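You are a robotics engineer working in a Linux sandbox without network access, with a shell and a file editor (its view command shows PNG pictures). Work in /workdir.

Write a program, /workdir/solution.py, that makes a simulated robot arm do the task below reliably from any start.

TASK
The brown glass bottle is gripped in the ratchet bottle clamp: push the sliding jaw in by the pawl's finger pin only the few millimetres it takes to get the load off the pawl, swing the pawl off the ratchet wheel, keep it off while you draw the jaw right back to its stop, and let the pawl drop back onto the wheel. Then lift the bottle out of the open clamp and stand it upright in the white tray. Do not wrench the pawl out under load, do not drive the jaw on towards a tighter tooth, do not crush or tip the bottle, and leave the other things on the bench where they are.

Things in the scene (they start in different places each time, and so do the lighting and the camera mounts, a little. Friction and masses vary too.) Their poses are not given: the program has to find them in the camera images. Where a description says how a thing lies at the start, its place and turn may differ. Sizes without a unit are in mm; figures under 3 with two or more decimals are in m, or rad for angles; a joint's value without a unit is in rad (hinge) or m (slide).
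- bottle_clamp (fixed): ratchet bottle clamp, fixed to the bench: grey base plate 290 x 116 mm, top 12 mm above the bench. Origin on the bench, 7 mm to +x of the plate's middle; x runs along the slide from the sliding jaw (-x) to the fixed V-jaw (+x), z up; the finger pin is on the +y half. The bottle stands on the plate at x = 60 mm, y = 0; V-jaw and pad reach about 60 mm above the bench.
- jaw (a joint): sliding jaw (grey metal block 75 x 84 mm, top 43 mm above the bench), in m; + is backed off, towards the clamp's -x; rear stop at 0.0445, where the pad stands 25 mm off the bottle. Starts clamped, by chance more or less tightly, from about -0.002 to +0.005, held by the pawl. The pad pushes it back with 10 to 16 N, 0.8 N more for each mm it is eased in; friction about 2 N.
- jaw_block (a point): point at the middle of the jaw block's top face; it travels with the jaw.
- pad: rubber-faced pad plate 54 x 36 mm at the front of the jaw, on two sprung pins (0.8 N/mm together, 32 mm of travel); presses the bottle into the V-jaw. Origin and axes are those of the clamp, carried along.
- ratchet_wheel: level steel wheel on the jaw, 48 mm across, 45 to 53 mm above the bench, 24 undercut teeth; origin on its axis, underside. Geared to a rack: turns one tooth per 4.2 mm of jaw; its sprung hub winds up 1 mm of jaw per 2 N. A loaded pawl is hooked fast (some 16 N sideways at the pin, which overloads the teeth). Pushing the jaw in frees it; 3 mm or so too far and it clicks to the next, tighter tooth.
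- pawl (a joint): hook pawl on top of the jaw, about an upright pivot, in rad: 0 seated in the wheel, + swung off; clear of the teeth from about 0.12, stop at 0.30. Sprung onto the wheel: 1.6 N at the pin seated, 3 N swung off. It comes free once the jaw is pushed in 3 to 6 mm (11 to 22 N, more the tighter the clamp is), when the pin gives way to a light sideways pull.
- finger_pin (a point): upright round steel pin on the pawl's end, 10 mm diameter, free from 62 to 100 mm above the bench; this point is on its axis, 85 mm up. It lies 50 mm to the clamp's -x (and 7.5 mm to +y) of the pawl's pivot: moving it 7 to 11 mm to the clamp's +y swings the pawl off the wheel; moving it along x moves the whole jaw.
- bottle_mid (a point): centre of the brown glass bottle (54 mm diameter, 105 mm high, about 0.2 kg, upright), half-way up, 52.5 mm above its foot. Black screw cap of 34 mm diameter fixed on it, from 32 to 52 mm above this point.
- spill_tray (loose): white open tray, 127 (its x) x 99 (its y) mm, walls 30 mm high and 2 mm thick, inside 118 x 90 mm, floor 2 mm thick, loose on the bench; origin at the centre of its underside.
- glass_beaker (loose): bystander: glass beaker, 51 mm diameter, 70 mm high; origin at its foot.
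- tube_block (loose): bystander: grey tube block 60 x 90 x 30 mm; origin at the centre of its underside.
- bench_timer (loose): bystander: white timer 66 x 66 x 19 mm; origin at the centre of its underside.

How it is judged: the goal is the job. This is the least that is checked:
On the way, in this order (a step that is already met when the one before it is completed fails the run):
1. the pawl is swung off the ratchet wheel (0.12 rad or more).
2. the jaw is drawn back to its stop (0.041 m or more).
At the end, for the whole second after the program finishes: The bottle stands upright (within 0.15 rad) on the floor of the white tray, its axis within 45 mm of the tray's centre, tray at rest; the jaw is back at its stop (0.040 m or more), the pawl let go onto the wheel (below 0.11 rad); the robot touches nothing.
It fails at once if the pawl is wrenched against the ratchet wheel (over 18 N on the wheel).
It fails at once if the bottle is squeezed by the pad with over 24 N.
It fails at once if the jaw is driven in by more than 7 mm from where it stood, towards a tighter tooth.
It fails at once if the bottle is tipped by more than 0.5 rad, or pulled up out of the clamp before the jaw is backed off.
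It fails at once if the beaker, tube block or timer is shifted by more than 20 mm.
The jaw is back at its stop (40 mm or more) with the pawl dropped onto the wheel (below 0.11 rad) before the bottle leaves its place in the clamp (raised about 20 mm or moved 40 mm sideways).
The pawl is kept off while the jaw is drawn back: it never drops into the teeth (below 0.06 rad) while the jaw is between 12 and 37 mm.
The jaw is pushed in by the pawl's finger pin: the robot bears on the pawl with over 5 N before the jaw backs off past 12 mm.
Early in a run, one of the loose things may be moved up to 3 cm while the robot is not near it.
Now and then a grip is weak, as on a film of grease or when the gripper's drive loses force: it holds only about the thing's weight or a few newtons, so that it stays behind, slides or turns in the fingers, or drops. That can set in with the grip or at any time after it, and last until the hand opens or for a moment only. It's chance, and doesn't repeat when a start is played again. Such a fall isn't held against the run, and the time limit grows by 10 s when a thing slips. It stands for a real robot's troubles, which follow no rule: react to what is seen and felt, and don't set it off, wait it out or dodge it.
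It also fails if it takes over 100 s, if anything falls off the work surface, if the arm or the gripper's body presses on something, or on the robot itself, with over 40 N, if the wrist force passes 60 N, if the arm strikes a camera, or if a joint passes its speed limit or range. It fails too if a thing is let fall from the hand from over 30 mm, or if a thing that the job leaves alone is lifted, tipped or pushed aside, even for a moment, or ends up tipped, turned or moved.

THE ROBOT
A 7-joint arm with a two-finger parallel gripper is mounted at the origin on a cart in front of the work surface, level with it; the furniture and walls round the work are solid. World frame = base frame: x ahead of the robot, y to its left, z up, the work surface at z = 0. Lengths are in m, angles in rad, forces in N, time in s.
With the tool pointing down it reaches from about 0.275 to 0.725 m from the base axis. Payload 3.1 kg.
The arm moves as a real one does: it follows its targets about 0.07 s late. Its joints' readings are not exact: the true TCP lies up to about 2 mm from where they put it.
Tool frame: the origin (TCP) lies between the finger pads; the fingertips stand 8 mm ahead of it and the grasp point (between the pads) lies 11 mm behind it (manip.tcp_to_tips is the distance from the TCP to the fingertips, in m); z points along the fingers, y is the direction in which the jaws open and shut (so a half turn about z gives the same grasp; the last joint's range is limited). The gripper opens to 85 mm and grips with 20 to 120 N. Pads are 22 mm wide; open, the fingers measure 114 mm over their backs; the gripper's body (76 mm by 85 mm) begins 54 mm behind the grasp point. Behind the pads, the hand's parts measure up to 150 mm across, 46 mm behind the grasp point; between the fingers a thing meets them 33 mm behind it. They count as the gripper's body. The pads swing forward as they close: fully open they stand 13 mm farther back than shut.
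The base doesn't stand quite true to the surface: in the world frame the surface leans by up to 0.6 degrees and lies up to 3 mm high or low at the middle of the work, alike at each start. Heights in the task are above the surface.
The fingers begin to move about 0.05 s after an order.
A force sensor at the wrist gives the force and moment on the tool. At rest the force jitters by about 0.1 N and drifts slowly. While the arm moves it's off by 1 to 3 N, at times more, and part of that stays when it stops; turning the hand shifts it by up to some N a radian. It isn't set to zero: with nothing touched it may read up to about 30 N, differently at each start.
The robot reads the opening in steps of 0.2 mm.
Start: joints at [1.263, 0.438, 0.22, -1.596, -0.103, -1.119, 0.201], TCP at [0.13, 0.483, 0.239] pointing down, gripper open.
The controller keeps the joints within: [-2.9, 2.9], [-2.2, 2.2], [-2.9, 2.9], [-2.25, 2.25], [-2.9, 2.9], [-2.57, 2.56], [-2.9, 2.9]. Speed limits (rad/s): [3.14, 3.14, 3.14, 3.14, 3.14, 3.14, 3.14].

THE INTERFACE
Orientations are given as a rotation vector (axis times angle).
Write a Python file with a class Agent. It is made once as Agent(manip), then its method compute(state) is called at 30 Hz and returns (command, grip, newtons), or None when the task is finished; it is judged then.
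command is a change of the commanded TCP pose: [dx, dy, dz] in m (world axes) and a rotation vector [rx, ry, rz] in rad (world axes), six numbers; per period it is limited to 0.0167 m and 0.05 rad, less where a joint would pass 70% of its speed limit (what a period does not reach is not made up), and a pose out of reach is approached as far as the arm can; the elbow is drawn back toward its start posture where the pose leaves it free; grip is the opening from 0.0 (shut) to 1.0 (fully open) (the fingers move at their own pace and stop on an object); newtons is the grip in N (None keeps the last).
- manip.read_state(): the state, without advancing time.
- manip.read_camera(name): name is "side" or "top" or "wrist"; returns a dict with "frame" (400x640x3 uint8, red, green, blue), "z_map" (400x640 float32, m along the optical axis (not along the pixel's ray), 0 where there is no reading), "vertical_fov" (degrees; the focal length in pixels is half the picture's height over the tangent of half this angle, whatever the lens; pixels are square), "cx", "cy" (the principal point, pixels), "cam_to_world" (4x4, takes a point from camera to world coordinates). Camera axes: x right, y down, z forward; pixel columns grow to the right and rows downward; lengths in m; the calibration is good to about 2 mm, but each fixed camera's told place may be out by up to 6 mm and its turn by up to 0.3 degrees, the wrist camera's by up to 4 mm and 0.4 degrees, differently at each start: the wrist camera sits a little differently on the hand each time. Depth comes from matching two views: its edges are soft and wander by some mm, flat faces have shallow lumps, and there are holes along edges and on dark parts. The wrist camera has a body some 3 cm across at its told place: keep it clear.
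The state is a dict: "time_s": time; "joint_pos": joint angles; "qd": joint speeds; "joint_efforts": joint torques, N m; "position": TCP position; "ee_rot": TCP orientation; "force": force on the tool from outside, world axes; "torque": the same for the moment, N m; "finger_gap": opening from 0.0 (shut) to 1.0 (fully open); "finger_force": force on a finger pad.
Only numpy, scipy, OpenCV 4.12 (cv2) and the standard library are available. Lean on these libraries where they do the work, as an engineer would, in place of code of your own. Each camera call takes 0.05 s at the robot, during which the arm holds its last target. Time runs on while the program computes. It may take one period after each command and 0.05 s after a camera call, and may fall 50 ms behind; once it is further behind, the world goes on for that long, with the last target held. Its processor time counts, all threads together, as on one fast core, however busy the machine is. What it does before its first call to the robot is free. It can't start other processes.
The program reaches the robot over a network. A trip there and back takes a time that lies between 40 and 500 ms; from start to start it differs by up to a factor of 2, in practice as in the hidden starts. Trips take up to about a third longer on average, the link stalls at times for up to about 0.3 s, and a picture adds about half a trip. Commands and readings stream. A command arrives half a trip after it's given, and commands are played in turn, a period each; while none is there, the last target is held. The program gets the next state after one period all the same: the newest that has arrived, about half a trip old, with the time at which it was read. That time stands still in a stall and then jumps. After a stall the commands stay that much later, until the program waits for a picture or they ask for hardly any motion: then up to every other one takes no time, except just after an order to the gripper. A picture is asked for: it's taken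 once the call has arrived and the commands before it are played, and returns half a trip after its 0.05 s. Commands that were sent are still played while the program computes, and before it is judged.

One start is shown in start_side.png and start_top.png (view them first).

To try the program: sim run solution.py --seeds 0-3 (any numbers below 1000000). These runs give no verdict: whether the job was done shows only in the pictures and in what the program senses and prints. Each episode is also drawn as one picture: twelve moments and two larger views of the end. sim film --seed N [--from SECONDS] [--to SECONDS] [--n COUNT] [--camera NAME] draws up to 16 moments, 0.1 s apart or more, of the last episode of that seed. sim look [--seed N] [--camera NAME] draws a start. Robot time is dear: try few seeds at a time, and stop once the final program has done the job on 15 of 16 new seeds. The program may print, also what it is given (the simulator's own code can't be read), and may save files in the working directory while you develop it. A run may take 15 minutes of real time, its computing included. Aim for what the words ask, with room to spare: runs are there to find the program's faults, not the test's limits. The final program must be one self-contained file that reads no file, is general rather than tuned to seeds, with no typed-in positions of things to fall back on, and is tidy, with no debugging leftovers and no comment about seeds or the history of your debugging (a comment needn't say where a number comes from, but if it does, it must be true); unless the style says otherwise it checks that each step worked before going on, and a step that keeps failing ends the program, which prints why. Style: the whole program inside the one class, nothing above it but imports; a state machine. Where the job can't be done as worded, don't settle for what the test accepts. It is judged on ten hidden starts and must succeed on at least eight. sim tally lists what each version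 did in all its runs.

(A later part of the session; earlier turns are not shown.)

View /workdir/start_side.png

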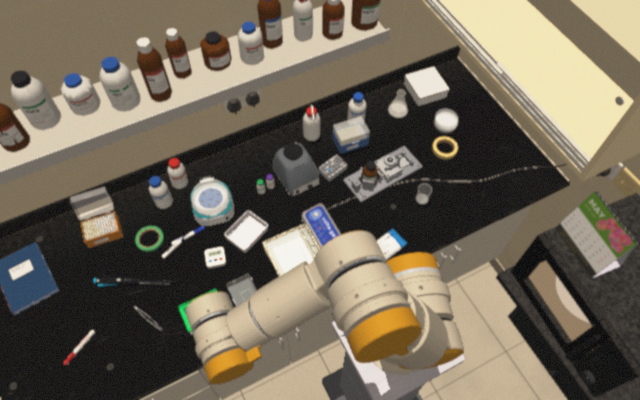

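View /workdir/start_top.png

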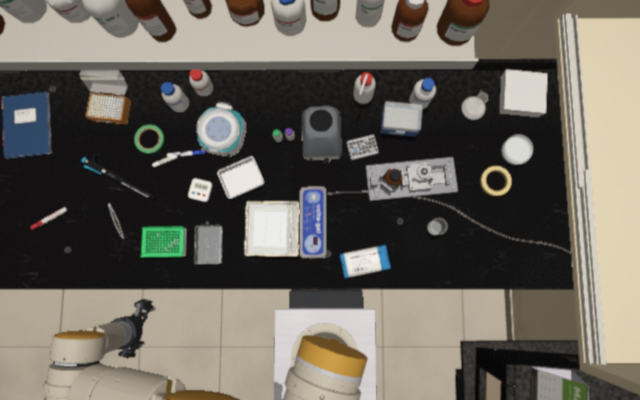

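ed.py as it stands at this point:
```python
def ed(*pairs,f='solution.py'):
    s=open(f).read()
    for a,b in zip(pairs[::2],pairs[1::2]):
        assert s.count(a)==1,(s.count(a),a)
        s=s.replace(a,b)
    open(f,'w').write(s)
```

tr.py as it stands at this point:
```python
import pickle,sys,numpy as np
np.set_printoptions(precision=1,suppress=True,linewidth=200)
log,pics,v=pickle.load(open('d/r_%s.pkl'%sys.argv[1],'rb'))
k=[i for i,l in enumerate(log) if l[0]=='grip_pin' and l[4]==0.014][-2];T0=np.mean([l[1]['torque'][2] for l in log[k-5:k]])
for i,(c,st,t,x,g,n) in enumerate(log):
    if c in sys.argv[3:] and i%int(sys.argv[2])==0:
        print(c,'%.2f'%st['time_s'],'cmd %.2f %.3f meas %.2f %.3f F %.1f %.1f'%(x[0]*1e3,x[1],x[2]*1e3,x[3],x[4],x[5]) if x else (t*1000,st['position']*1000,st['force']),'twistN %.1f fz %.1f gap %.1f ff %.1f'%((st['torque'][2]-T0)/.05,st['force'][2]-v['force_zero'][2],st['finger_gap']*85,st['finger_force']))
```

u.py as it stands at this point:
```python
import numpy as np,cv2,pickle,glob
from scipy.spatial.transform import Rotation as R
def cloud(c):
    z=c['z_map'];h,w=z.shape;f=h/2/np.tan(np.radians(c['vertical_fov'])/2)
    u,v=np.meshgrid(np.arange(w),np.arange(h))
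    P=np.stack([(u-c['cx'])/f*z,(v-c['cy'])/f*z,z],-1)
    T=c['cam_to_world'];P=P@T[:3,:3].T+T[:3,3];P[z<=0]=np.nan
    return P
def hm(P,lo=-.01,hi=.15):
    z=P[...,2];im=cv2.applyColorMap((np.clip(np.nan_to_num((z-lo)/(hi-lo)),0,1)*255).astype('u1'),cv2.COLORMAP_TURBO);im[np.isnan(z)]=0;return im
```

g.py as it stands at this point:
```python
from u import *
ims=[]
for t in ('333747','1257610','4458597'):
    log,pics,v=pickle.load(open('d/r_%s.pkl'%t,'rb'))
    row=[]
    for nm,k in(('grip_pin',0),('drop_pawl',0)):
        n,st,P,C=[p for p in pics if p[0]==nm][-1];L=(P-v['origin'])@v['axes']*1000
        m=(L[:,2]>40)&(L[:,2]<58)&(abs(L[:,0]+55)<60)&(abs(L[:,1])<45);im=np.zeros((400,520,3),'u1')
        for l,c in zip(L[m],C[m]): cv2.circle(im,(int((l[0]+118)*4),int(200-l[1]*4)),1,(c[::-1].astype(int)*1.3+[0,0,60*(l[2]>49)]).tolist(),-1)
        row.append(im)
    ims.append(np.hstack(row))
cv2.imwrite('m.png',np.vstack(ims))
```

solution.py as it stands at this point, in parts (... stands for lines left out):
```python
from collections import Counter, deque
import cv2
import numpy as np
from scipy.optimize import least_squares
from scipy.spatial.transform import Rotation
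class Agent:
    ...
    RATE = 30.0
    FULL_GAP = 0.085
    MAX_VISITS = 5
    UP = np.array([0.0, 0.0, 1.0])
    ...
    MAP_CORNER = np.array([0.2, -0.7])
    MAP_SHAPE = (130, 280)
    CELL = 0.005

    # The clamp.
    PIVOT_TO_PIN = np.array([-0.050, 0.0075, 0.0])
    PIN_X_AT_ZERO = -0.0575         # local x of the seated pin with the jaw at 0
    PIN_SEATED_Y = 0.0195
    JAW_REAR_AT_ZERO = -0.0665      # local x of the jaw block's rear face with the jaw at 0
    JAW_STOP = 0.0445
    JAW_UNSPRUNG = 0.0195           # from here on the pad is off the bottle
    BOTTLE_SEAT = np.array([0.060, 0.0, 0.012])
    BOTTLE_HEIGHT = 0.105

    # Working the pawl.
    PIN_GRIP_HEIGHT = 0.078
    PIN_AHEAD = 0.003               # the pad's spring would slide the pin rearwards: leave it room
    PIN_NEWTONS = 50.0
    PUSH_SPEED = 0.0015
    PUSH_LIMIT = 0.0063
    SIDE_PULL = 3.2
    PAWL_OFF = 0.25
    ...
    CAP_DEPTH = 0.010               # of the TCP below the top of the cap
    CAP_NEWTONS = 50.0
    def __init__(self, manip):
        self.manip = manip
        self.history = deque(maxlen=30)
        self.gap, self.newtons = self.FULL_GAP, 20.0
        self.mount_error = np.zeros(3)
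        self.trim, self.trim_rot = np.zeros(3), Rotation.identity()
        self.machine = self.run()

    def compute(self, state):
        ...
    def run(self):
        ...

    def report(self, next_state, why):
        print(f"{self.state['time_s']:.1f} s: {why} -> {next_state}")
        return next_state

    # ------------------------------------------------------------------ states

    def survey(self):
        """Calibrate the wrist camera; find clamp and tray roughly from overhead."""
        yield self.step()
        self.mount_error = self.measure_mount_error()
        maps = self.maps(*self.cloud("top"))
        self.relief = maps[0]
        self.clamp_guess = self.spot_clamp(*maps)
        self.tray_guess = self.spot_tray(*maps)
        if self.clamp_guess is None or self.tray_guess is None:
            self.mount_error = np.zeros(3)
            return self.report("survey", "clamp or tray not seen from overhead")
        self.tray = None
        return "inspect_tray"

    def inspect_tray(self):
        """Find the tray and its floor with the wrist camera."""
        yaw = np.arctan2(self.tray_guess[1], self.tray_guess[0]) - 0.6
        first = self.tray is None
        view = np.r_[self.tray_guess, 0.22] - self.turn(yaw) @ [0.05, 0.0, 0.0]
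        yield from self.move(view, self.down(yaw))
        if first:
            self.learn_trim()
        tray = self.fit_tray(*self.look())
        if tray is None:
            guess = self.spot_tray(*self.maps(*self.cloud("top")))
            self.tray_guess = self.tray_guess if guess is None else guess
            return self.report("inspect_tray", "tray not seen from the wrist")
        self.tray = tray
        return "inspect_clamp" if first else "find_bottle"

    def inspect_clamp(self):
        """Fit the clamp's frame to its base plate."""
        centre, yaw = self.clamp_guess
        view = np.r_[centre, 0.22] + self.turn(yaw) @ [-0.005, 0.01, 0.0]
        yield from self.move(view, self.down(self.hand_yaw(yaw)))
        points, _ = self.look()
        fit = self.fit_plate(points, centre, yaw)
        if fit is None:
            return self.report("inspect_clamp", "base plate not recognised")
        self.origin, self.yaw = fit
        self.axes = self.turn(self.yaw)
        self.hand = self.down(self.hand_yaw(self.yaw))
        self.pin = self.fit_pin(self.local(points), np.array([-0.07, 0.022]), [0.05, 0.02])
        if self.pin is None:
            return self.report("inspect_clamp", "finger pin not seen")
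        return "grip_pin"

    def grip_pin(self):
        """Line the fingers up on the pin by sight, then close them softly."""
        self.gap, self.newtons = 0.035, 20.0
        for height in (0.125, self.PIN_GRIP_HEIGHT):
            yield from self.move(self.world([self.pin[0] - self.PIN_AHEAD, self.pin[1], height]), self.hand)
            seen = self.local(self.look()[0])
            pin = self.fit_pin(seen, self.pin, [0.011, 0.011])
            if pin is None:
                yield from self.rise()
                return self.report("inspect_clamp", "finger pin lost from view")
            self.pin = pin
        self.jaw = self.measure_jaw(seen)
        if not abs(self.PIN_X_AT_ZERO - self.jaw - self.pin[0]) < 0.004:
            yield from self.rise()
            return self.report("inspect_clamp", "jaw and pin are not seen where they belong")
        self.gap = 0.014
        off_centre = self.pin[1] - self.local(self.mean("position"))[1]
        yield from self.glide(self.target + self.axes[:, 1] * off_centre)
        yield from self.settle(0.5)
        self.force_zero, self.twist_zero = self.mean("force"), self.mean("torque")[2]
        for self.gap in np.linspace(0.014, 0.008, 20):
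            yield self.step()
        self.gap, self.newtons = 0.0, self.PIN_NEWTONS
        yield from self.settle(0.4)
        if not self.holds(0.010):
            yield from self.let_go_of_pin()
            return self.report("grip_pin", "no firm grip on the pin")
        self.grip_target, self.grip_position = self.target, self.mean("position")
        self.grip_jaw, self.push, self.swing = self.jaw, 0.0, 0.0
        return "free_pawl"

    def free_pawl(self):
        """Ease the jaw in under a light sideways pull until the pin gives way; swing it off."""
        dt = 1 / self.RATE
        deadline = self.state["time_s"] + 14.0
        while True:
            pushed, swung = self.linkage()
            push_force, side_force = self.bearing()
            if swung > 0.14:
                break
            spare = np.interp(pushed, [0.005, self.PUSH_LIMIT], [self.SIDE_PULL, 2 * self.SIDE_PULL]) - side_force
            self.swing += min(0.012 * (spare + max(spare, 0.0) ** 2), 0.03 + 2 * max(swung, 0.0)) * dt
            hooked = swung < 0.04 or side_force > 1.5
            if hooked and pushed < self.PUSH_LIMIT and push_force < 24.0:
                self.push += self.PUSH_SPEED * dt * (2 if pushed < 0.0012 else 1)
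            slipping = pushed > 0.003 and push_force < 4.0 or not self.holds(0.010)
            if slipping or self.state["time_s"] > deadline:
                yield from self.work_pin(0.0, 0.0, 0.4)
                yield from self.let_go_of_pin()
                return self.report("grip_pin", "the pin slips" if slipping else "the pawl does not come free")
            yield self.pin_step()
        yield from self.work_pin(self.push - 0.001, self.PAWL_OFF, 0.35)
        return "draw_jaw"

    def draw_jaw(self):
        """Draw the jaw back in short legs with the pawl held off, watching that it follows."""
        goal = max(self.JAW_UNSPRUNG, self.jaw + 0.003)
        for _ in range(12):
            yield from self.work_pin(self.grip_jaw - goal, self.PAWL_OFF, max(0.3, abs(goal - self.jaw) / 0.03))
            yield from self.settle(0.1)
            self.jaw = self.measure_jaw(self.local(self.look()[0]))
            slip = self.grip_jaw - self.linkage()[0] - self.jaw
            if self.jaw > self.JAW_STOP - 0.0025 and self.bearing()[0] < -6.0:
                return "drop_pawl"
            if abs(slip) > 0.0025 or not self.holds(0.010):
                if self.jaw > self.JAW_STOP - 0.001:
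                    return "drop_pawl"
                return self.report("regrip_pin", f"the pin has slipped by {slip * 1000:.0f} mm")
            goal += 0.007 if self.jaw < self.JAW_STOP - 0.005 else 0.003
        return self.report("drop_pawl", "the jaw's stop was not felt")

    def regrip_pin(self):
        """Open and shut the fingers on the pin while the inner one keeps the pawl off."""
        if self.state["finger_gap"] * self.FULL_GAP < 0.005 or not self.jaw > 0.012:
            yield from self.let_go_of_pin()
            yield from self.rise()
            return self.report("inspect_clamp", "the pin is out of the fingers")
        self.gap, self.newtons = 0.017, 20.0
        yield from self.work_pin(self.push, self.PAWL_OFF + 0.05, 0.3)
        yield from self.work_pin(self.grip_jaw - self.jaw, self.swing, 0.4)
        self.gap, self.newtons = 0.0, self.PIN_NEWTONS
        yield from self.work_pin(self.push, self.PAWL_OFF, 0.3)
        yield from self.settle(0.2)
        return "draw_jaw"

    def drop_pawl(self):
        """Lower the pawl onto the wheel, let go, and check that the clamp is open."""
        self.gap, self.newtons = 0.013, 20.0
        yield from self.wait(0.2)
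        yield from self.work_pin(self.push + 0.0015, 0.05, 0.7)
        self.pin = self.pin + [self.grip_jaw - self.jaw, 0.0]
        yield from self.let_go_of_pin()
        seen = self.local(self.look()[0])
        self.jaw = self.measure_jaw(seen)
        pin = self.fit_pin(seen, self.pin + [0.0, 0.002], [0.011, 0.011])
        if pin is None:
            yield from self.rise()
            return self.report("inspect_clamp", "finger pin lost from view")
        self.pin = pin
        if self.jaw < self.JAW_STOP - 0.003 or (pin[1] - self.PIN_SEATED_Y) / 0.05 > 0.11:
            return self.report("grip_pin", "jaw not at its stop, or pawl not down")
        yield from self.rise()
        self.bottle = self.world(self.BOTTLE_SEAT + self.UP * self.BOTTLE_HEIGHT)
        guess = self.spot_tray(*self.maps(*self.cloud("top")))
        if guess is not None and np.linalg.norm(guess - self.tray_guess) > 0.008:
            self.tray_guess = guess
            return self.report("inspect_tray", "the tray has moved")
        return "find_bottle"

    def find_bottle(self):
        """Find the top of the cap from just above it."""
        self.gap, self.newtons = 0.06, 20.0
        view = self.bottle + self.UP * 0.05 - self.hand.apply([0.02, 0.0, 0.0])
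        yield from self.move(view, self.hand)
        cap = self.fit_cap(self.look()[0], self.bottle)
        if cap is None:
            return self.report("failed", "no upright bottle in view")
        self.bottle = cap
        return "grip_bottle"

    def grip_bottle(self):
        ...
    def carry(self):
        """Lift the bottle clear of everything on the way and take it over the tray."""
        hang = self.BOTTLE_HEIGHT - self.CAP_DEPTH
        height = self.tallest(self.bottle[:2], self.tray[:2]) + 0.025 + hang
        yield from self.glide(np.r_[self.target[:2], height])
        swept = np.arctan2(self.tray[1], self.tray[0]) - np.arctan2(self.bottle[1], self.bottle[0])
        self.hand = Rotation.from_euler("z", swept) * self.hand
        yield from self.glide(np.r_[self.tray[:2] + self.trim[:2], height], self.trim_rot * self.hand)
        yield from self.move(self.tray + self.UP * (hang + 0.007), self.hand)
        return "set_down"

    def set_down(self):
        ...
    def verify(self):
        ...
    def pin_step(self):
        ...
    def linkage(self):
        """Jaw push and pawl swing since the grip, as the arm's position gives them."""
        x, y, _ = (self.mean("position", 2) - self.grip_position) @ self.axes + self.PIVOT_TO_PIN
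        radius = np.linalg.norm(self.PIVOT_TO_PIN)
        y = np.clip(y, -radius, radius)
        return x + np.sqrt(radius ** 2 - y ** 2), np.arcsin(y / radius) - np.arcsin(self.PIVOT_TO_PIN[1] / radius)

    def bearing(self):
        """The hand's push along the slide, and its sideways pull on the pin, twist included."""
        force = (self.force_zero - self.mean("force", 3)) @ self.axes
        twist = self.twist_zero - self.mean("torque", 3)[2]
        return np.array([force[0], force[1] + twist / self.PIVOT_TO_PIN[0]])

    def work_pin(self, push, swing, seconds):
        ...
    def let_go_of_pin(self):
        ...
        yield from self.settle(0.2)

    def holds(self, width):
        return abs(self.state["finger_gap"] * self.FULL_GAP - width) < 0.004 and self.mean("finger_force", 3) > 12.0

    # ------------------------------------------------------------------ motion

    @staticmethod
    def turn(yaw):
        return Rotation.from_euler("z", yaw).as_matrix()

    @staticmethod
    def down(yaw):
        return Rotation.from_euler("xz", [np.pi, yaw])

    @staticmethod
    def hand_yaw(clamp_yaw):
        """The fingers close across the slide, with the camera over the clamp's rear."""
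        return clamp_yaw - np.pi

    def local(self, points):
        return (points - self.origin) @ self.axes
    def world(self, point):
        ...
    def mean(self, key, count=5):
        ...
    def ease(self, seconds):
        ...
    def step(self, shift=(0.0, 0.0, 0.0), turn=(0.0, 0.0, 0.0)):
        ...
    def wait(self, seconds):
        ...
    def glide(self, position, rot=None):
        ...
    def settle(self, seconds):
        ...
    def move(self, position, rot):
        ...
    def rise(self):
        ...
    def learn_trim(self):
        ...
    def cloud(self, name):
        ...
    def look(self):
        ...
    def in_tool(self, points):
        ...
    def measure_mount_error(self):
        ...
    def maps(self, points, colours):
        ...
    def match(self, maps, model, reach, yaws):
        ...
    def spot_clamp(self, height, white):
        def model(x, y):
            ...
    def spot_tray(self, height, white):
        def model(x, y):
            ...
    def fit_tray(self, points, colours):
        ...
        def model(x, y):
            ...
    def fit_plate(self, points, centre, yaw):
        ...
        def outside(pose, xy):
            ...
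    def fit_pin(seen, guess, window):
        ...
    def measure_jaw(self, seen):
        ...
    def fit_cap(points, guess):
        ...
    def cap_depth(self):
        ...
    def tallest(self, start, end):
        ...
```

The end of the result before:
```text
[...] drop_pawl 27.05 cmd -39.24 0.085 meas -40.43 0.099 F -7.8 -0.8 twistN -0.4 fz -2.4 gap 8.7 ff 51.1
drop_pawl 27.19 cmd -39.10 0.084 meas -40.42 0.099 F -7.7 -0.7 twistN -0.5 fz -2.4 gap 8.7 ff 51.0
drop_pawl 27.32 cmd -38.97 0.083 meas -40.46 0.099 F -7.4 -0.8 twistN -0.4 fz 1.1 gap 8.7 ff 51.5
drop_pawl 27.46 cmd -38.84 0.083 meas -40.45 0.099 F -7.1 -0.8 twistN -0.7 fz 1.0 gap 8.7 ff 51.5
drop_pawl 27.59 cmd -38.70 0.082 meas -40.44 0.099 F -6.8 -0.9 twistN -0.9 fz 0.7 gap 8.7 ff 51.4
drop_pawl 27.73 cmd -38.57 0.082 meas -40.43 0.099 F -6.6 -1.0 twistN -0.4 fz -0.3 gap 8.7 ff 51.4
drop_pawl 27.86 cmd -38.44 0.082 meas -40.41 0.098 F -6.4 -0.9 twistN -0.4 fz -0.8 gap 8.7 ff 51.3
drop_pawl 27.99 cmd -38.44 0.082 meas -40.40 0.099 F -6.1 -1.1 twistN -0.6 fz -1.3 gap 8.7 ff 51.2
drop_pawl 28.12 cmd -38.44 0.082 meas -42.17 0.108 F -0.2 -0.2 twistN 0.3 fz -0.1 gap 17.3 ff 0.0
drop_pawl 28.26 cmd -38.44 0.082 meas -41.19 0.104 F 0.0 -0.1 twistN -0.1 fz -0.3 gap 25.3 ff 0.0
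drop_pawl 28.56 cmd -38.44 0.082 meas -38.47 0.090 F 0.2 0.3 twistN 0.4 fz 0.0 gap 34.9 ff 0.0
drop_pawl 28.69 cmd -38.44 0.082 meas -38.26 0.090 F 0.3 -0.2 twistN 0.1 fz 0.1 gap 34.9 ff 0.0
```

```bash
cd /workdir; python3 - <<'E'
from ed import ed
s=open('solution.py').read()
def between(a,b): i=s.index(a); return s[i:s.index(b,i)]
ed(between("    def survey(self):","    def inspect_clamp"),'''    def survey(self):
        """Calibrate the wrist camera, find the clamp from overhead, and swing in over the bench."""
        yield self.step()
        self.mount_error = self.measure_mount_error()
        maps = self.maps(*self.cloud("top"))
        self.relief = maps[0]
        self.clamp_guess, self.tray_guess = self.spot_clamp(*maps), self.spot_tray(*maps)
        if self.clamp_guess is None or self.tray_guess is None:
            return self.report("survey", "clamp or tray not seen from overhead")
        azimuth = (self.azimuth(self.target) + 2 * self.azimuth(self.clamp_guess[0])) / 3
        yield from self.glide(self.turn(azimuth) @ [0.5, 0.0, 0.24], self.down(azimuth - 0.6))
        return "inspect_clamp"

''',
'''        yield from self.move(view, self.down(self.hand_yaw(yaw)))
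''','''        yield from self.move(view, self.down(self.hand_yaw(yaw)))
        self.learn_trim()
''',
'''        self.jaw = self.measure_jaw(seen)
        if not abs(''','''        self.jaw = self.measure_jaw(seen)
        if self.seated_y is None:
            self.seated_y = self.pin[1]
        if not abs(''',
'''        self.mount_error = np.zeros(3)
        self.trim,''','''        self.mount_error = np.zeros(3)
        self.seated_y = None
        self.trim,''',
'''    PIN_SEATED_Y = 0.0195
''','',
'''        self.grip_jaw, self.push, self.swing = self.jaw, 0.0, 0.0
''','''        self.grip_jaw, self.push, self.swing = self.jaw, 0.0, 0.0
        self.swing_off = self.PAWL_OFF - self.pawl_angle()
''',
'self.push - 0.001, self.PAWL_OFF, 0.35','self.push - 0.001, self.swing_off, 0.35',
'goal, self.PAWL_OFF, max','goal, self.swing_off, max',
'self.PAWL_OFF + 0.05','self.swing_off + 0.05',
'self.push, self.PAWL_OFF, 0.3)','self.push, self.swing_off, 0.3)',
'''            if hooked and pushed < self.PUSH_LIMIT and push_force < 24.0:
''','''            if pushed > self.PUSH_LIMIT or push_force > 24.0:
                self.push -= self.PUSH_SPEED * dt
            elif hooked:
''',
'(pin[1] - self.PIN_SEATED_Y) / 0.05 > 0.11','self.pawl_angle() > 0.11',
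'''    def bearing(self):''','''    def pawl_angle(self):
        """The pawl's swing as last seen by the camera."""
        return (self.seated_y - self.pin[1]) / self.PIVOT_TO_PIN[0]

    def bearing(self):''',
between('''        guess = self.spot_tray(*self.maps(*self.cloud("top")))
        if guess is not None and''',"    def find_bottle"),'''        return "inspect_tray"

    def inspect_tray(self):
        """Find the tray afresh, as it is loose: from overhead, then with the wrist camera."""
        guess = self.spot_tray(*self.maps(*self.cloud("top")))
        if guess is not None:
            self.tray_guess = guess
        yaw = self.azimuth(self.tray_guess) - 0.9
        yield from self.move(np.r_[self.tray_guess, 0.22] - self.turn(yaw) @ [0.05, 0.0, 0.0], self.down(yaw))
        self.tray = self.fit_tray(*self.look())
        if self.tray is None:
            return self.report("inspect_tray", "tray not seen from the wrist")
        return "find_bottle"

''',
'''np.arctan2(self.tray[1], self.tray[0]) - np.arctan2(self.bottle[1], self.bottle[0])''','self.azimuth(self.tray) - self.azimuth(self.bottle)',
'''    @staticmethod
    def down(yaw):''','''    @staticmethod
    def azimuth(point):
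        return np.arctan2(point[1], point[0])

    @staticmethod
    def down(yaw):''',
'''        yield from self.move(self.tray + self.UP * (hang + 0.007), self.hand)
''','''        yield from self.move(self.tray + self.UP * (hang + 0.007), self.hand)
        self.cap_depth()
''')
E
cat > sm.py <<'E'
import pickle,sys,re,numpy as np
txt=open(sys.argv[1]).read()
for blk in re.split(r'\n(?=seed \d+: )',txt):
    m=re.search(r'tag (\d+)',blk)
    if not m: print(blk);continue
    print(blk.split('\n')[0][:60],re.search(r"\{.*\}",blk).group(0),'tag',m.group(1))
    try: log,pics,v=pickle.load(open('d/r_%s.pkl'%m.group(1),'rb'))
    except Exception: print(blk);continue
    f=np.array([l[3] for l in log if l[0]=='free_pawl' and l[3]]);d=np.array([l[3] for l in log if l[0]=='draw_jaw' and l[3]])
    if len(f) and len(d): print('   push max %.2f mm F %.1f side %.1f..%.1f | draw swing min %.3f | pawl end %.3f jaw %.4f'%(f[:,2].max()*1e3,f[:,4].max(),f[:,5].min(),f[:,5].max(),d[8:,3].min(),(v['pin'][1]-v['seated_y'])/.05,v['jaw']),'off',((v['bottle']-v['tray'])*1000).round(1) if 'tray' in v else '', 'depth',[x[:6] for x in re.findall(r'cap_depth (\S+)',blk)],'match',re.findall(r'match (\S+)',blk),re.findall(r'max\|q\| (.*)',blk))
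    for l in blk.split('\n'):
        if ' s: ' in l or 'Error' in l or 'Traceback' in l: print('  ',l)
E
cat solution.py dbg.py > dev.py; sim run dev.py --seeds 5-12 > o.txt; python3 sm.py o.txt
```

```text
seed 5: ran (44.91 s, 0.97 s of it while the program compute {'wrist_N': 16.9, 'joint_speed': 0.24} tag 1932879
   push max 5.45 mm F 16.5 side -3.7..4.0 | draw swing min 0.223 | pawl end 0.086 jaw 0.0439 off [ -4.   -2.5 104.6] depth ['0.0091', '0.0047'] match ['0.156', '0.052', '0.058', '0.12'] ['[1.26 0.8  0.61 1.84 0.34 1.2  1.78]']
       43.2 s: done
seed 6: ran (49.21 s, 0.99 s of it while the program compute {'wrist_N': 17.9, 'joint_speed': 0.24} tag 4432507
   push max 4.41 mm F 12.3 side -2.9..4.1 | draw swing min 0.225 | pawl end 0.085 jaw 0.0444 off [  1.6   1.2 104.2] depth ['0.0096', '0.0099'] match ['0.326', '0.038', '0.04', '0.129'] ['[1.26 0.9  0.6  1.76 0.38 1.3  1.64]']
       34.9 s: the bottle stays behind -> find_bottle
       47.5 s: done
seed 7: ran (41.88 s, 1.09 s of it while the program compute {'wrist_N': 14.8, 'joint_speed': 0.25} tag 2390116
   push max 4.21 mm F 12.2 side -3.3..3.6 | draw swing min 0.223 | pawl end 0.088 jaw 0.0445 off [  1.3   1.5 104.5] depth ['0.0089', '0.0084'] match ['0.18', '0.059', '0.056', '0.127'] ['[1.26 0.83 0.59 1.78 0.35 1.22 1.64]']
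       40.3 s: done
seed 8: ran (42.41 s, 1.04 s of it while the program compute {'wrist_N': 16.92, 'joint_speed': 0.24} tag 185925
   push max 5.39 mm F 16.4 side -3.0..3.7 | draw swing min 0.228 | pawl end 0.083 jaw 0.0437 off [  1.2   1.1 104.3] depth ['0.0096', '0.0096'] match ['0.195', '0.049', '0.052', '0.126'] ['[1.26 0.87 0.56 1.78 0.35 1.26 1.45]']
       40.9 s: done
seed 9: ran (40.28 s, 0.87 s of it while the program compute {'wrist_N': 14.94, 'joint_speed': 0.25} tag 4433386
   push max 4.05 mm F 11.8 side -2.8..3.7 | draw swing min 0.209 | pawl end 0.094 jaw 0.0431 off [ -0.6  -1.9 104.5] depth ['0.0090', '0.0089'] match ['0.179', '0.056', '0.057', '0.185'] ['[1.26 0.93 0.61 1.77 0.4  1.31 1.51]']
       38.7 s: done
seed 10: stopped at 61.67 s: the program stopped with an err {'wrist_N': 15.21, 'joint_speed': 0.24} tag 2885752
seed 10: stopped at 61.67 s: the program stopped with an error, or used up its computing time (61.67 s, 0.77 s of it while the program computed)
  peaks (forces smoothed over 0.04 s; joint_speed as a share of its limit): {'wrist_N': 15.21, 'joint_speed': 0.24}
  printed:
    Traceback (most recent call last):
      File "/workdir/dev.py", line 622, in compute
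        pickle.dump((s.log,s.pics,{k:v for k,v in vars(s).items() if isinstance(v,(np.ndarray,float))}),open('d/r_%s.pkl'%s.tag,'wb'))
        ~~~~~~~~~~~^^^^^^^^^^^^^^^^^^^^^^^^^^^^^^^^^^^^^^^^^^^^^^^^^^^^^^^^^^^^^^^^^^^^^^^^^^^^^^^^^^^^^^^^^^^^^^^^^^^^^^^^^^^^^^^^^^^
    OSError: [Errno 27] File too large
    tag 2885752
    [0.0] survey
        match 0.158 
        match 0.039 
    [3.0] inspect_clamp
        fit_pin [-0.0574  0.0185] 
    [5.0] grip_pin
        fit_pin [-0.0568  0.0186] 
        fit_pin [-0.057   0.0189] 
        measure_jaw 0.0005518620674463404 
    [9.7] free_pawl
    [18.0] draw_jaw
        measure_jaw 0.05073194706362387 hand 0.0199 swing 0.221 F [-0.4  4.6]
    [18.9] drop_pawl
        measure_jaw 0.01904778645787439 
        fit_pin None 
    21.7 s: finger pin lost from view -> inspect_clamp
    [21.7] inspect_clamp
        fit_pin [-0.0747  0.0218] 
    [22.8] grip_pin
        fit_pin [-0.0747  0.0226] 
        fit_pin [-0.0747  0.0228] 
        measure_jaw 0.018830587490103995 
    [27.5] free_pawl
    29.8 s: the pin slips -> grip_pin
    [29.8] grip_pin
        fit_pin [-0.0724  0.0207] 
        fit_pin [-0.0726  0.0207] 
        measure_jaw 0.016156999297784677 
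    [34.1] free_pawl
    [38.6] draw_jaw
        measure_jaw 0.017733634602359452 hand 0.0167 swing 0.184 F [-2.2  5.2]
        measure_jaw 0.02675986009066908 hand 0.0267 swing 0.186 F [-1.2  4.8]
        measure_jaw 0.033525249366689325 hand 0.0336 swing 0.188 F [-1.2  4.9]
        measure_jaw 0.04083137431550876 hand 0.0406 swing 0.189 F [-0.8  5. ]
        measure_jaw 0.0432601603225599 hand 0.0430 swing 0.189 F [-2.3  5.5]
        measure_jaw 0.04295665810771977 hand 0.0433 swing 0.175 F [-8.9  7.7]
    [43.0] drop_pawl
        measure_jaw 0.043067964040867796 
        fit_pin [-0.0991  0.0237] 
    [45.7] inspect_tray
        match 0.04 
        match 0.131 
        fit_tray [0.5825 0.2175 0.0019] 
    [48.6] find_bottle
        fit_cap [ 0.5306 -0.1841  0.1201] 
    [51.0] grip_bottle
        cap_depth 0.011181012364531985 
    [54.1] carry
        tallest 0.065 
        cap_depth 0.01061121647961456 
    [57.6] set_down
    [60.0] verify
        fit_cap [0.5812 0.2225 0.107 ] 
    61.5 s: done
    max|q| [1.26 0.84 0.6  1.76 0.34 1.22 1.77]
seed 11: ran (40.3 s, 0.88 s of it while the program compute {'wrist_N': 16.75, 'joint_speed': 0.24} tag 6670250
   push max 3.95 mm F 12.8 side -3.3..3.7 | draw swing min 0.225 | pawl end 0.090 jaw 0.0436 off [ -1.7  -0.4 104.8] depth ['0.0094', '0.0090'] match ['0.186', '0.074', '0.076', '0.116'] ['[1.26 0.85 0.61 1.84 0.35 1.23 1.85]']
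       38.8 s: done
seed 12: ran (40.71 s, 0.78 s of it while the program comput {'wrist_N': 16.28, 'joint_speed': 0.24} tag 3540482
   push max 3.73 mm F 11.3 side -2.7..3.5 | draw swing min 0.231 | pawl end 0.085 jaw 0.0438 off [ -2.9  -3.4 104.6] depth ['0.0076', '0.0073'] match ['0.139', '0.043', '0.037', '0.138'] ['[1.26 0.83 0.59 1.79 0.34 1.22 1.82]']
       39.1 s: done
```

```bash
cd /workdir; python3 tr.py 1932879 4 carry | cut -c1-200; python3 tr.py 4432507 4 grip_bottle | head -26 | tail -18; grep -A32 "^seed 6: " o.txt | tail -12; rm d/r_2885752.pkl
```

```text
carry 36.38 (array([ 511.8, -138.4,  121.3]), array([ 513.1, -137.6,  124.2]), array([  2.6, -11.2,  -4.4])) twistN -0.0 fz -2.4 gap 32.5 ff 50.1
carry 36.51 (array([ 511.8, -138.4,  134.4]), array([ 513.1, -137.6,  124.2]), array([  2.8, -11.2,  -4.4])) twistN -0.0 fz -2.4 gap 32.5 ff 50.1
carry 36.63 (array([ 511.8, -138.4,  155. ]), array([ 512. , -137.2,  126. ]), array([  5.3, -13. ,  -8.4])) twistN -0.2 fz -6.4 gap 32.2 ff 50.0
carry 36.77 (array([ 511.8, -138.4,  174.4]), array([ 511.3, -138.3,  145.3]), array([  2.5, -11.8,  -4.8])) twistN -0.0 fz -2.7 gap 32.2 ff 50.1
carry 36.91 (array([ 511.8, -138.4,  184.6]), array([ 512.4, -139.4,  168.4]), array([  2.8, -11.6,  -4.1])) twistN -0.3 fz -2.0 gap 32.2 ff 50.1
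carry 37.03 (array([ 511.8, -134.7,  185. ]), array([ 513.1, -139.3,  184.7]), array([  2.4, -11.5,  -2.9])) twistN -0.0 fz -0.9 gap 32.2 ff 50.2
carry 37.17 (array([ 511.5, -118.3,  185. ]), array([ 513.4, -138.4,  189.7]), array([  2.3, -11.7,  -4.4])) twistN 0.3 fz -2.4 gap 32.2 ff 50.1
carry 37.31 (array([511.2, -89.8, 185. ]), array([ 511.7, -133.4,  189.2]), array([  1.7, -14. ,  -3.4])) twistN -0.3 fz -1.4 gap 32.2 ff 50.1
carry 37.44 (array([510.7, -50.6, 185. ]), array([ 511.3, -107.9,  188.5]), array([  1.9, -12.7,  -3.8])) twistN 0.1 fz -1.8 gap 32.2 ff 50.1
carry 37.58 (array([510.1,  -3.2, 185. ]), array([511.1, -72.5, 188.9]), array([  2.6, -12.4,  -4.2])) twistN 0.5 fz -2.2 gap 32.2 ff 50.1
carry 37.70 (array([509.4,  50. , 185. ]), array([510.5, -32.2, 189.1]), array([  1.9, -11.6,  -4.2])) twistN 0.5 fz -2.1 gap 32.2 ff 50.1
carry 37.84 (array([508.7, 105.9, 185. ]), array([509.7,  21.4, 189.3]), array([  2. , -12.1,  -4.1])) twistN 0.6 fz -2.1 gap 33.2 ff 26.3
carry 37.98 (array([508. , 161.5, 185. ]), array([509.4,  76.9, 189.3]), array([  4.4, -10.3,  -3.1])) twistN 1.0 fz -1.0 gap 32.0 ff 49.7
carry 38.11 (array([507.3, 213.5, 185. ]), array([508. , 133.1, 191.6]), array([  2.2, -11.1,  -4.2])) twistN 1.5 fz -2.2 gap 32.0 ff 49.7
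carry 38.24 (array([506.7, 259.1, 185. ]), array([507.4, 187.9, 191.8]), array([  2.6, -11.3,  -3.2])) twistN 2.6 fz -1.2 gap 32.0 ff 49.7
carry 38.38 (array([506.2, 295.8, 185. ]), array([506.5, 237.5, 191.4]), array([  3.2, -10.9,  -5. ])) twistN 3.2 fz -3.0 gap 32.0 ff 49.7
carry 38.51 (array([505.9, 321.4, 185. ]), array([505.7, 279.7, 191.1]), array([  3.1, -10.4,  -5. ])) twistN 3.6 fz -3.0 gap 32.0 ff 49.7
carry 38.64 (array([505.7, 334.6, 185. ]), array([505.2, 311.8, 190.8]), array([  3.7, -10.8,  -4.2])) twistN 3.9 fz -2.2 gap 32.0 ff 49.8
carry 38.77 (array([505.7, 336.3, 183.1]), array([504.9, 331.9, 190.5]), array([  2.6, -10.3,  -4.2])) twistN 4.1 fz -2.2 gap 32.0 ff 49.8
carry 38.91 (array([505.7, 336.3, 169.2]), array([505.7, 338.9, 189.7]), array([  2.6, -10.7,  -4. ])) twistN 4.5 fz -2.0 gap 32.0 ff 49.8
carry 39.04 (array([505.7, 336.3, 146.1]), array([507.3, 337.7, 185.2]), array([  3.1, -11. ,  -3.2])) twistN 4.3 fz -1.1 gap 32.0 ff 49.8
carry 39.17 (array([505.7, 336.3, 122. ]), array([508.3, 337.4, 165.3]), array([  2.1, -11.2,  -3.7])) twistN 4.5 fz -1.7 gap 32.0 ff 49.8
carry 39.31 (array([505.7, 336.3, 105.2]), array([507.2, 337.1, 139.3]), array([  2.8, -11.1,  -4. ])) twistN 4.6 fz -2.0 gap 32.0 ff 49.8
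carry 39.44 (array([505.7, 336.3, 101. ]), array([506.6, 336.7, 116.4]), array([  2.2, -11.8,  -4.4])) twistN 4.5 fz -2.4 gap 32.0 ff 49.8
carry 39.79 (array([505.7, 336.3, 101. ]), array([506.5, 336.4, 103.8]), array([  2.2, -11. ,  -4.8])) twistN 4.8 fz -2.8 gap 32.0 ff 49.8
grip_bottle 32.09 (array([ 479.8, -169. ,  106.8]), array([ 479.7, -168.5,  109. ]), array([-4.8, 10. ,  1.7])) twistN 0.3 fz 0.4 gap 60.0 ff 0.0
grip_bottle 32.47 (array([ 479.8, -169. ,  106.8]), array([ 481. , -167.5,  110.2]), array([-5.1,  9.9,  1.3])) twistN -0.0 fz 0.0 gap 36.9 ff 0.0
grip_bottle 32.60 (array([ 479.8, -169. ,  106.8]), array([ 481.2, -167.5,  110.4]), array([-5.2,  9.8, -0.1])) twistN 0.3 fz -1.4 gap 33.5 ff 20.2
grip_bottle 32.73 (array([ 479.8, -169. ,  106.8]), array([ 481.3, -167.2,  110.5]), array([-4.6, 10.1,  0.3])) twistN -0.0 fz -1.0 gap 33.7 ff 10.9
grip_bottle 32.87 (array([ 479.8, -169. ,  106.8]), array([ 481.1, -167.7,  110.6]), array([-4.5, 10.5,  0.9])) twistN -0.4 fz -0.4 gap 34.0 ff 5.7
grip_bottle 33.24 (array([ 479.8, -169. ,  106.8]), array([ 481. , -168.2,  110.6]), array([-5.1, 10.2,  1.5])) twistN -0.1 fz 0.1 gap 34.0 ff 5.6
grip_bottle 33.38 (array([ 479.8, -169. ,  106.8]), array([ 481. , -168.2,  110.6]), array([-5.1, 10.1,  1.2])) twistN -0.4 fz -0.1 gap 34.0 ff 5.6
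grip_bottle 33.75 (array([ 479.8, -169. ,  106.8]), array([ 480.9, -168.3,  110.7]), array([-4.9, 10. ,  1.4])) twistN -0.1 fz 0.1 gap 59.7 ff 0.0
grip_bottle 33.88 (array([ 479.8, -169. ,  106.8]), array([ 480.9, -168.2,  110.6]), array([-5. ,  9.7,  1.4])) twistN 0.2 fz 0.1 gap 60.0 ff 0.0
grip_bottle 34.02 (array([ 479.8, -169. ,  106.8]), array([ 480.8, -168.2,  110.4]), array([-5.1,  9.9,  1.4])) twistN -0.1 fz 0.1 gap 60.0 ff 0.0
grip_bottle 34.15 (array([ 479.8, -169. ,  106.8]), array([ 480.8, -168.3,  110.7]), array([-4.7,  9.8,  1.4])) twistN -0.1 fz 0.1 gap 60.0 ff 0.0
grip_bottle 34.28 (array([ 479.8, -169. ,  108.5]), array([ 480.9, -168.2,  110.7]), array([-4.6, 10. ,  1. ])) twistN -0.1 fz -0.3 gap 60.0 ff 0.0
grip_bottle 34.42 (array([ 479.8, -169. ,  121.1]), array([ 481. , -168.2,  110.6]), array([-4.7,  9.8,  1.3])) twistN -0.3 fz -0.0 gap 60.0 ff 0.0
grip_bottle 34.55 (array([ 479.8, -169. ,  141. ]), array([ 481. , -168. ,  113.7]), array([-3.6, 10.4,  0. ])) twistN -0.1 fz -1.3 gap 60.0 ff 0.0
grip_bottle 34.68 (array([ 479.8, -169. ,  159.8]), array([ 478.4, -168.7,  129.8]), array([-4.6, 10.9,  0.5])) twistN -0.2 fz -0.9 gap 60.0 ff 0.0
grip_bottle 34.82 (array([ 479.8, -169. ,  169.6]), array([ 480. , -169.4,  152. ]), array([-5.1,  9.8,  1.3])) twistN 0.2 fz -0.0 gap 60.0 ff 0.0
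grip_bottle 35.73 (array([ 481.2, -149.3,  166.4]), array([ 482.2, -148.1,  170.4]), array([-5. ,  9.4,  1.3])) twistN 0.4 fz -0.1 gap 60.0 ff 0.0
grip_bottle 36.10 (array([ 480.8, -154.9,  158.3]), array([ 482.6, -147.3,  170.7]), array([-5.2, 10.2,  1.3])) twistN -0.0 fz -0.1 gap 60.0 ff 0.0
    [22.0] drop_pawl
        measure_jaw 0.04437006919840769 
        fit_pin [-0.1007  0.0229] 
    [25.0] inspect_tray
        match 0.04 
        match 0.129 
        fit_tray [0.6125 0.2225 0.0032] 
    [28.0] find_bottle
        fit_cap [ 0.4812 -0.1682  0.1199] 
    [30.5] grip_bottle
    34.9 s: the bottle stays behind -> find_bottle
    [34.9] find_bottle
```

```bash
cd /workdir; cat > g.py <<'E'
from u import *
def mj(seen):
    x,y,z=seen.T
    s=seen[(x>-.13)&(x<-.045)&(abs(y-.004)<.012)&(z<.06)]
    s=s[s[:,0].argsort()]
    return -.0665-s[np.cumsum(np.where(s[:,2]>.04,-1,1)).argmax(),0]
def old(seen):
    x,y,z=seen.T
    e=x[(x > -0.125) & (x < -0.05) & (abs(y) < 0.012) & (abs(z - 0.0405) < 0.0015)];return -.0665-np.percentile(e,30)
for f in glob.glob('d/r_*'):
    log,pics,v=pickle.load(open(f,'rb'))
    print(f,[(l[0],round(l[1]['time_s'],1),round(l[1]['finger_force'])) for l in log if l[0] in('free_pawl','draw_jaw','carry') and l[1]['finger_force']<40][:6])
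    o=[]
    for n,st,P,C in pics:
        if n in('grip_pin','draw_jaw','drop_pawl'):
            L=(P-v['origin'])@v['axes'];o.append('%.1f/%.1f'%(mj(L)*1e3,(mj(L)-old(L))*1e3))
    print('   ',*o)
for f in sorted(glob.glob('d/s_*')):
    c=pickle.load(open(f,'rb'))['top'];P=cloud(c);h=cv2.cvtColor(c['frame'],cv2.COLOR_RGB2HSV)
    m=(h[...,0]>=4)&(h[...,0]<=16)&(h[...,1]>110)&(h[...,2]>25)&(h[...,2]<150)&(abs(P[...,2]-.08)<.1)&(abs(P[...,0]-.52)<.32)&(abs(P[...,1])<.7)
    n,lab,s,_=cv2.connectedComponentsWithStats(cv2.dilate(m.astype('u1'),np.ones((5,5))))
    print(sorted([(int((m&(lab==i)).sum()),np.median(P[m&(lab==i)],0).round(2).tolist(),np.median(h[m&(lab==i)],0).tolist()) for i in range(1,n)])[::-1][:3])
E
python3 g.py
```

```text
d/r_4433386.pkl []
    2.2/-0.4 0.6/-2.3 18.2/-1.4 24.5/-1.0 31.0/-1.6 38.1/-1.2 42.5/-0.6 42.3/-0.7
d/r_2390116.pkl []
    2.3/-1.5 2.5/-1.5 18.8/-1.4 25.3/-1.4 31.8/-1.6 38.9/-1.5 40.7/-1.8 43.6/-0.7 43.6/-0.8 43.5/-1.0
d/r_4458597.pkl []
    -0.3/-0.6 -1.1/-2.0 18.4/-1.3 26.5/-1.0 31.7/-1.3 38.8/-1.6 41.2/-1.8 43.7/-0.6 43.6/-0.6
d/r_333747.pkl []
    -1.1/-1.5 -2.1/-2.6 18.2/-1.9 24.3/-1.8 31.3/-1.9 38.4/-1.6 40.7/-1.8 42.8/-0.9 42.4/-1.3
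d/r_3540482.pkl []
    2.0/-0.9 1.6/-1.8 18.5/-1.4 25.7/-1.6 31.0/-2.0 38.1/-1.5 40.4/-2.1 43.0/-1.1 42.5/-1.2
d/r_4432507.pkl []
    2.8/-1.0 1.9/-2.1 18.1/-1.8 23.4/-1.9 30.8/-1.4 37.2/-1.9 43.1/-1.5 43.5/-1.3 43.7/-0.7
d/r_185925.pkl []
    -4.7/-1.8 -4.1/-1.7 19.1/-1.4 25.6/-1.2 32.4/-1.7 40.1/-0.9 42.2/-0.9 43.1/-0.9 43.2/-0.6
d/r_10071315.pkl []
    1.8/-1.6 2.8/-0.9 18.3/-1.4 25.1/-1.3 32.6/-1.1 38.9/-1.6 41.5/-1.4 43.4/-0.6 43.2/-1.1
d/r_1932879.pkl [('carry', 37.8, 26), ('carry', 37.9, 21)]
    -4.2/-1.4 -4.2/-1.7 18.5/-1.0 25.1/-0.6 31.1/-1.7 38.5/-1.2 41.9/-0.9 42.9/-0.7 42.5/-1.4
d/r_4033698.pkl []
    2.5/-1.0 2.8/-0.9 18.4/-1.6 24.0/-2.2 31.1/-1.7 38.2/-1.8 40.7/-1.6 43.7/-1.0 43.4/-0.7 43.5/-0.9
d/r_1257610.pkl []
    -1.0/-1.6 -0.8/-1.7 19.3/-0.9 26.2/-1.1 33.1/-1.3 40.5/-1.2 43.3/-0.6 43.5/-0.8 43.8/-0.5
d/r_6670250.pkl []
    2.4/-0.6 1.8/-1.7 18.2/-1.6 25.2/-1.7 30.9/-1.4 37.9/-1.4 42.9/-1.0 43.0/-0.6
[(224, [0.79, 0.66, 0.01], [15.0, 176.0, 90.0]), (106, [0.51, -0.15, 0.07], [12.0, 175.0, 83.0])]
[(233, [0.79, 0.67, 0.02], [15.0, 179.0, 114.0]), (127, [0.45, -0.21, 0.08], [11.0, 174.0, 67.0]), (2, [0.56, -0.58, 0.0], [16.0, 113.5, 58.5])]
[(212, [0.79, 0.66, 0.02], [15.0, 172.0, 117.0]), (121, [0.4, -0.18, 0.09], [12.0, 165.0, 88.0])]
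[(225, [0.79, 0.67, 0.01], [14.0, 179.0, 95.0]), (116, [0.45, -0.12, 0.08], [11.0, 181.5, 83.5]), (9, [0.58, -0.59, 0.01], [16.0, 113.0, 81.0])]
[(187, [0.79, 0.67, 0.02], [14.0, 144.0, 104.0]), (16, [0.49, -0.14, 0.1], [9.0, 113.0, 99.0])]
[(217, [0.79, 0.66, 0.02], [14.0, 176.0, 96.0]), (119, [0.5, -0.13, 0.09], [11.0, 175.0, 77.0]), (1, [0.55, -0.59, 0.01], [16.0, 113.0, 79.0])]
[(182, [0.79, 0.67, 0.02], [15.0, 152.0, 114.0]), (51, [0.51, -0.12, 0.1], [10.0, 118.0, 85.0])]
[(226, [0.79, 0.66, 0.03], [15.0, 175.5, 89.0]), (123, [0.46, -0.2, 0.08], [11.0, 170.0, 74.0])]
[(202, [0.79, 0.66, 0.02], [14.0, 163.0, 122.0]), (107, [0.51, -0.17, 0.08], [10.0, 142.0, 80.0])]
[(205, [0.79, 0.67, 0.02], [15.0, 177.0, 86.0]), (116, [0.5, -0.26, 0.09], [11.0, 176.0, 85.0])]
[(200, [0.79, 0.66, 0.02], [15.0, 175.0, 95.0]), (104, [0.47, -0.11, 0.09], [11.0, 168.0, 72.0])]
[(216, [0.79, 0.66, 0.02], [15.0, 169.0, 105.0]), (99, [0.53, -0.25, 0.1], [12.0, 168.0, 82.0])]
[(209, [0.78, 0.66, 0.03], [14.0, 162.0, 96.0]), (5, [0.49, -0.15, 0.09], [8.0, 112.0, 96.0])]
[(189, [0.8, 0.67, 0.01], [15.0, 175.0, 91.0]), (111, [0.53, -0.22, 0.09], [12.0, 174.0, 67.0])]
[(216, [0.78, 0.67, 0.02], [15.0, 177.0, 116.0]), (117, [0.48, -0.15, 0.09], [11.0, 174.0, 79.0])]
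[(241, [0.78, 0.66, 0.02], [15.0, 175.0, 92.0]), (119, [0.46, -0.15, 0.09], [11.0, 167.0, 75.0]), (4, [0.84, 0.7, 0.04], [14.5, 118.0, 124.5])]
```

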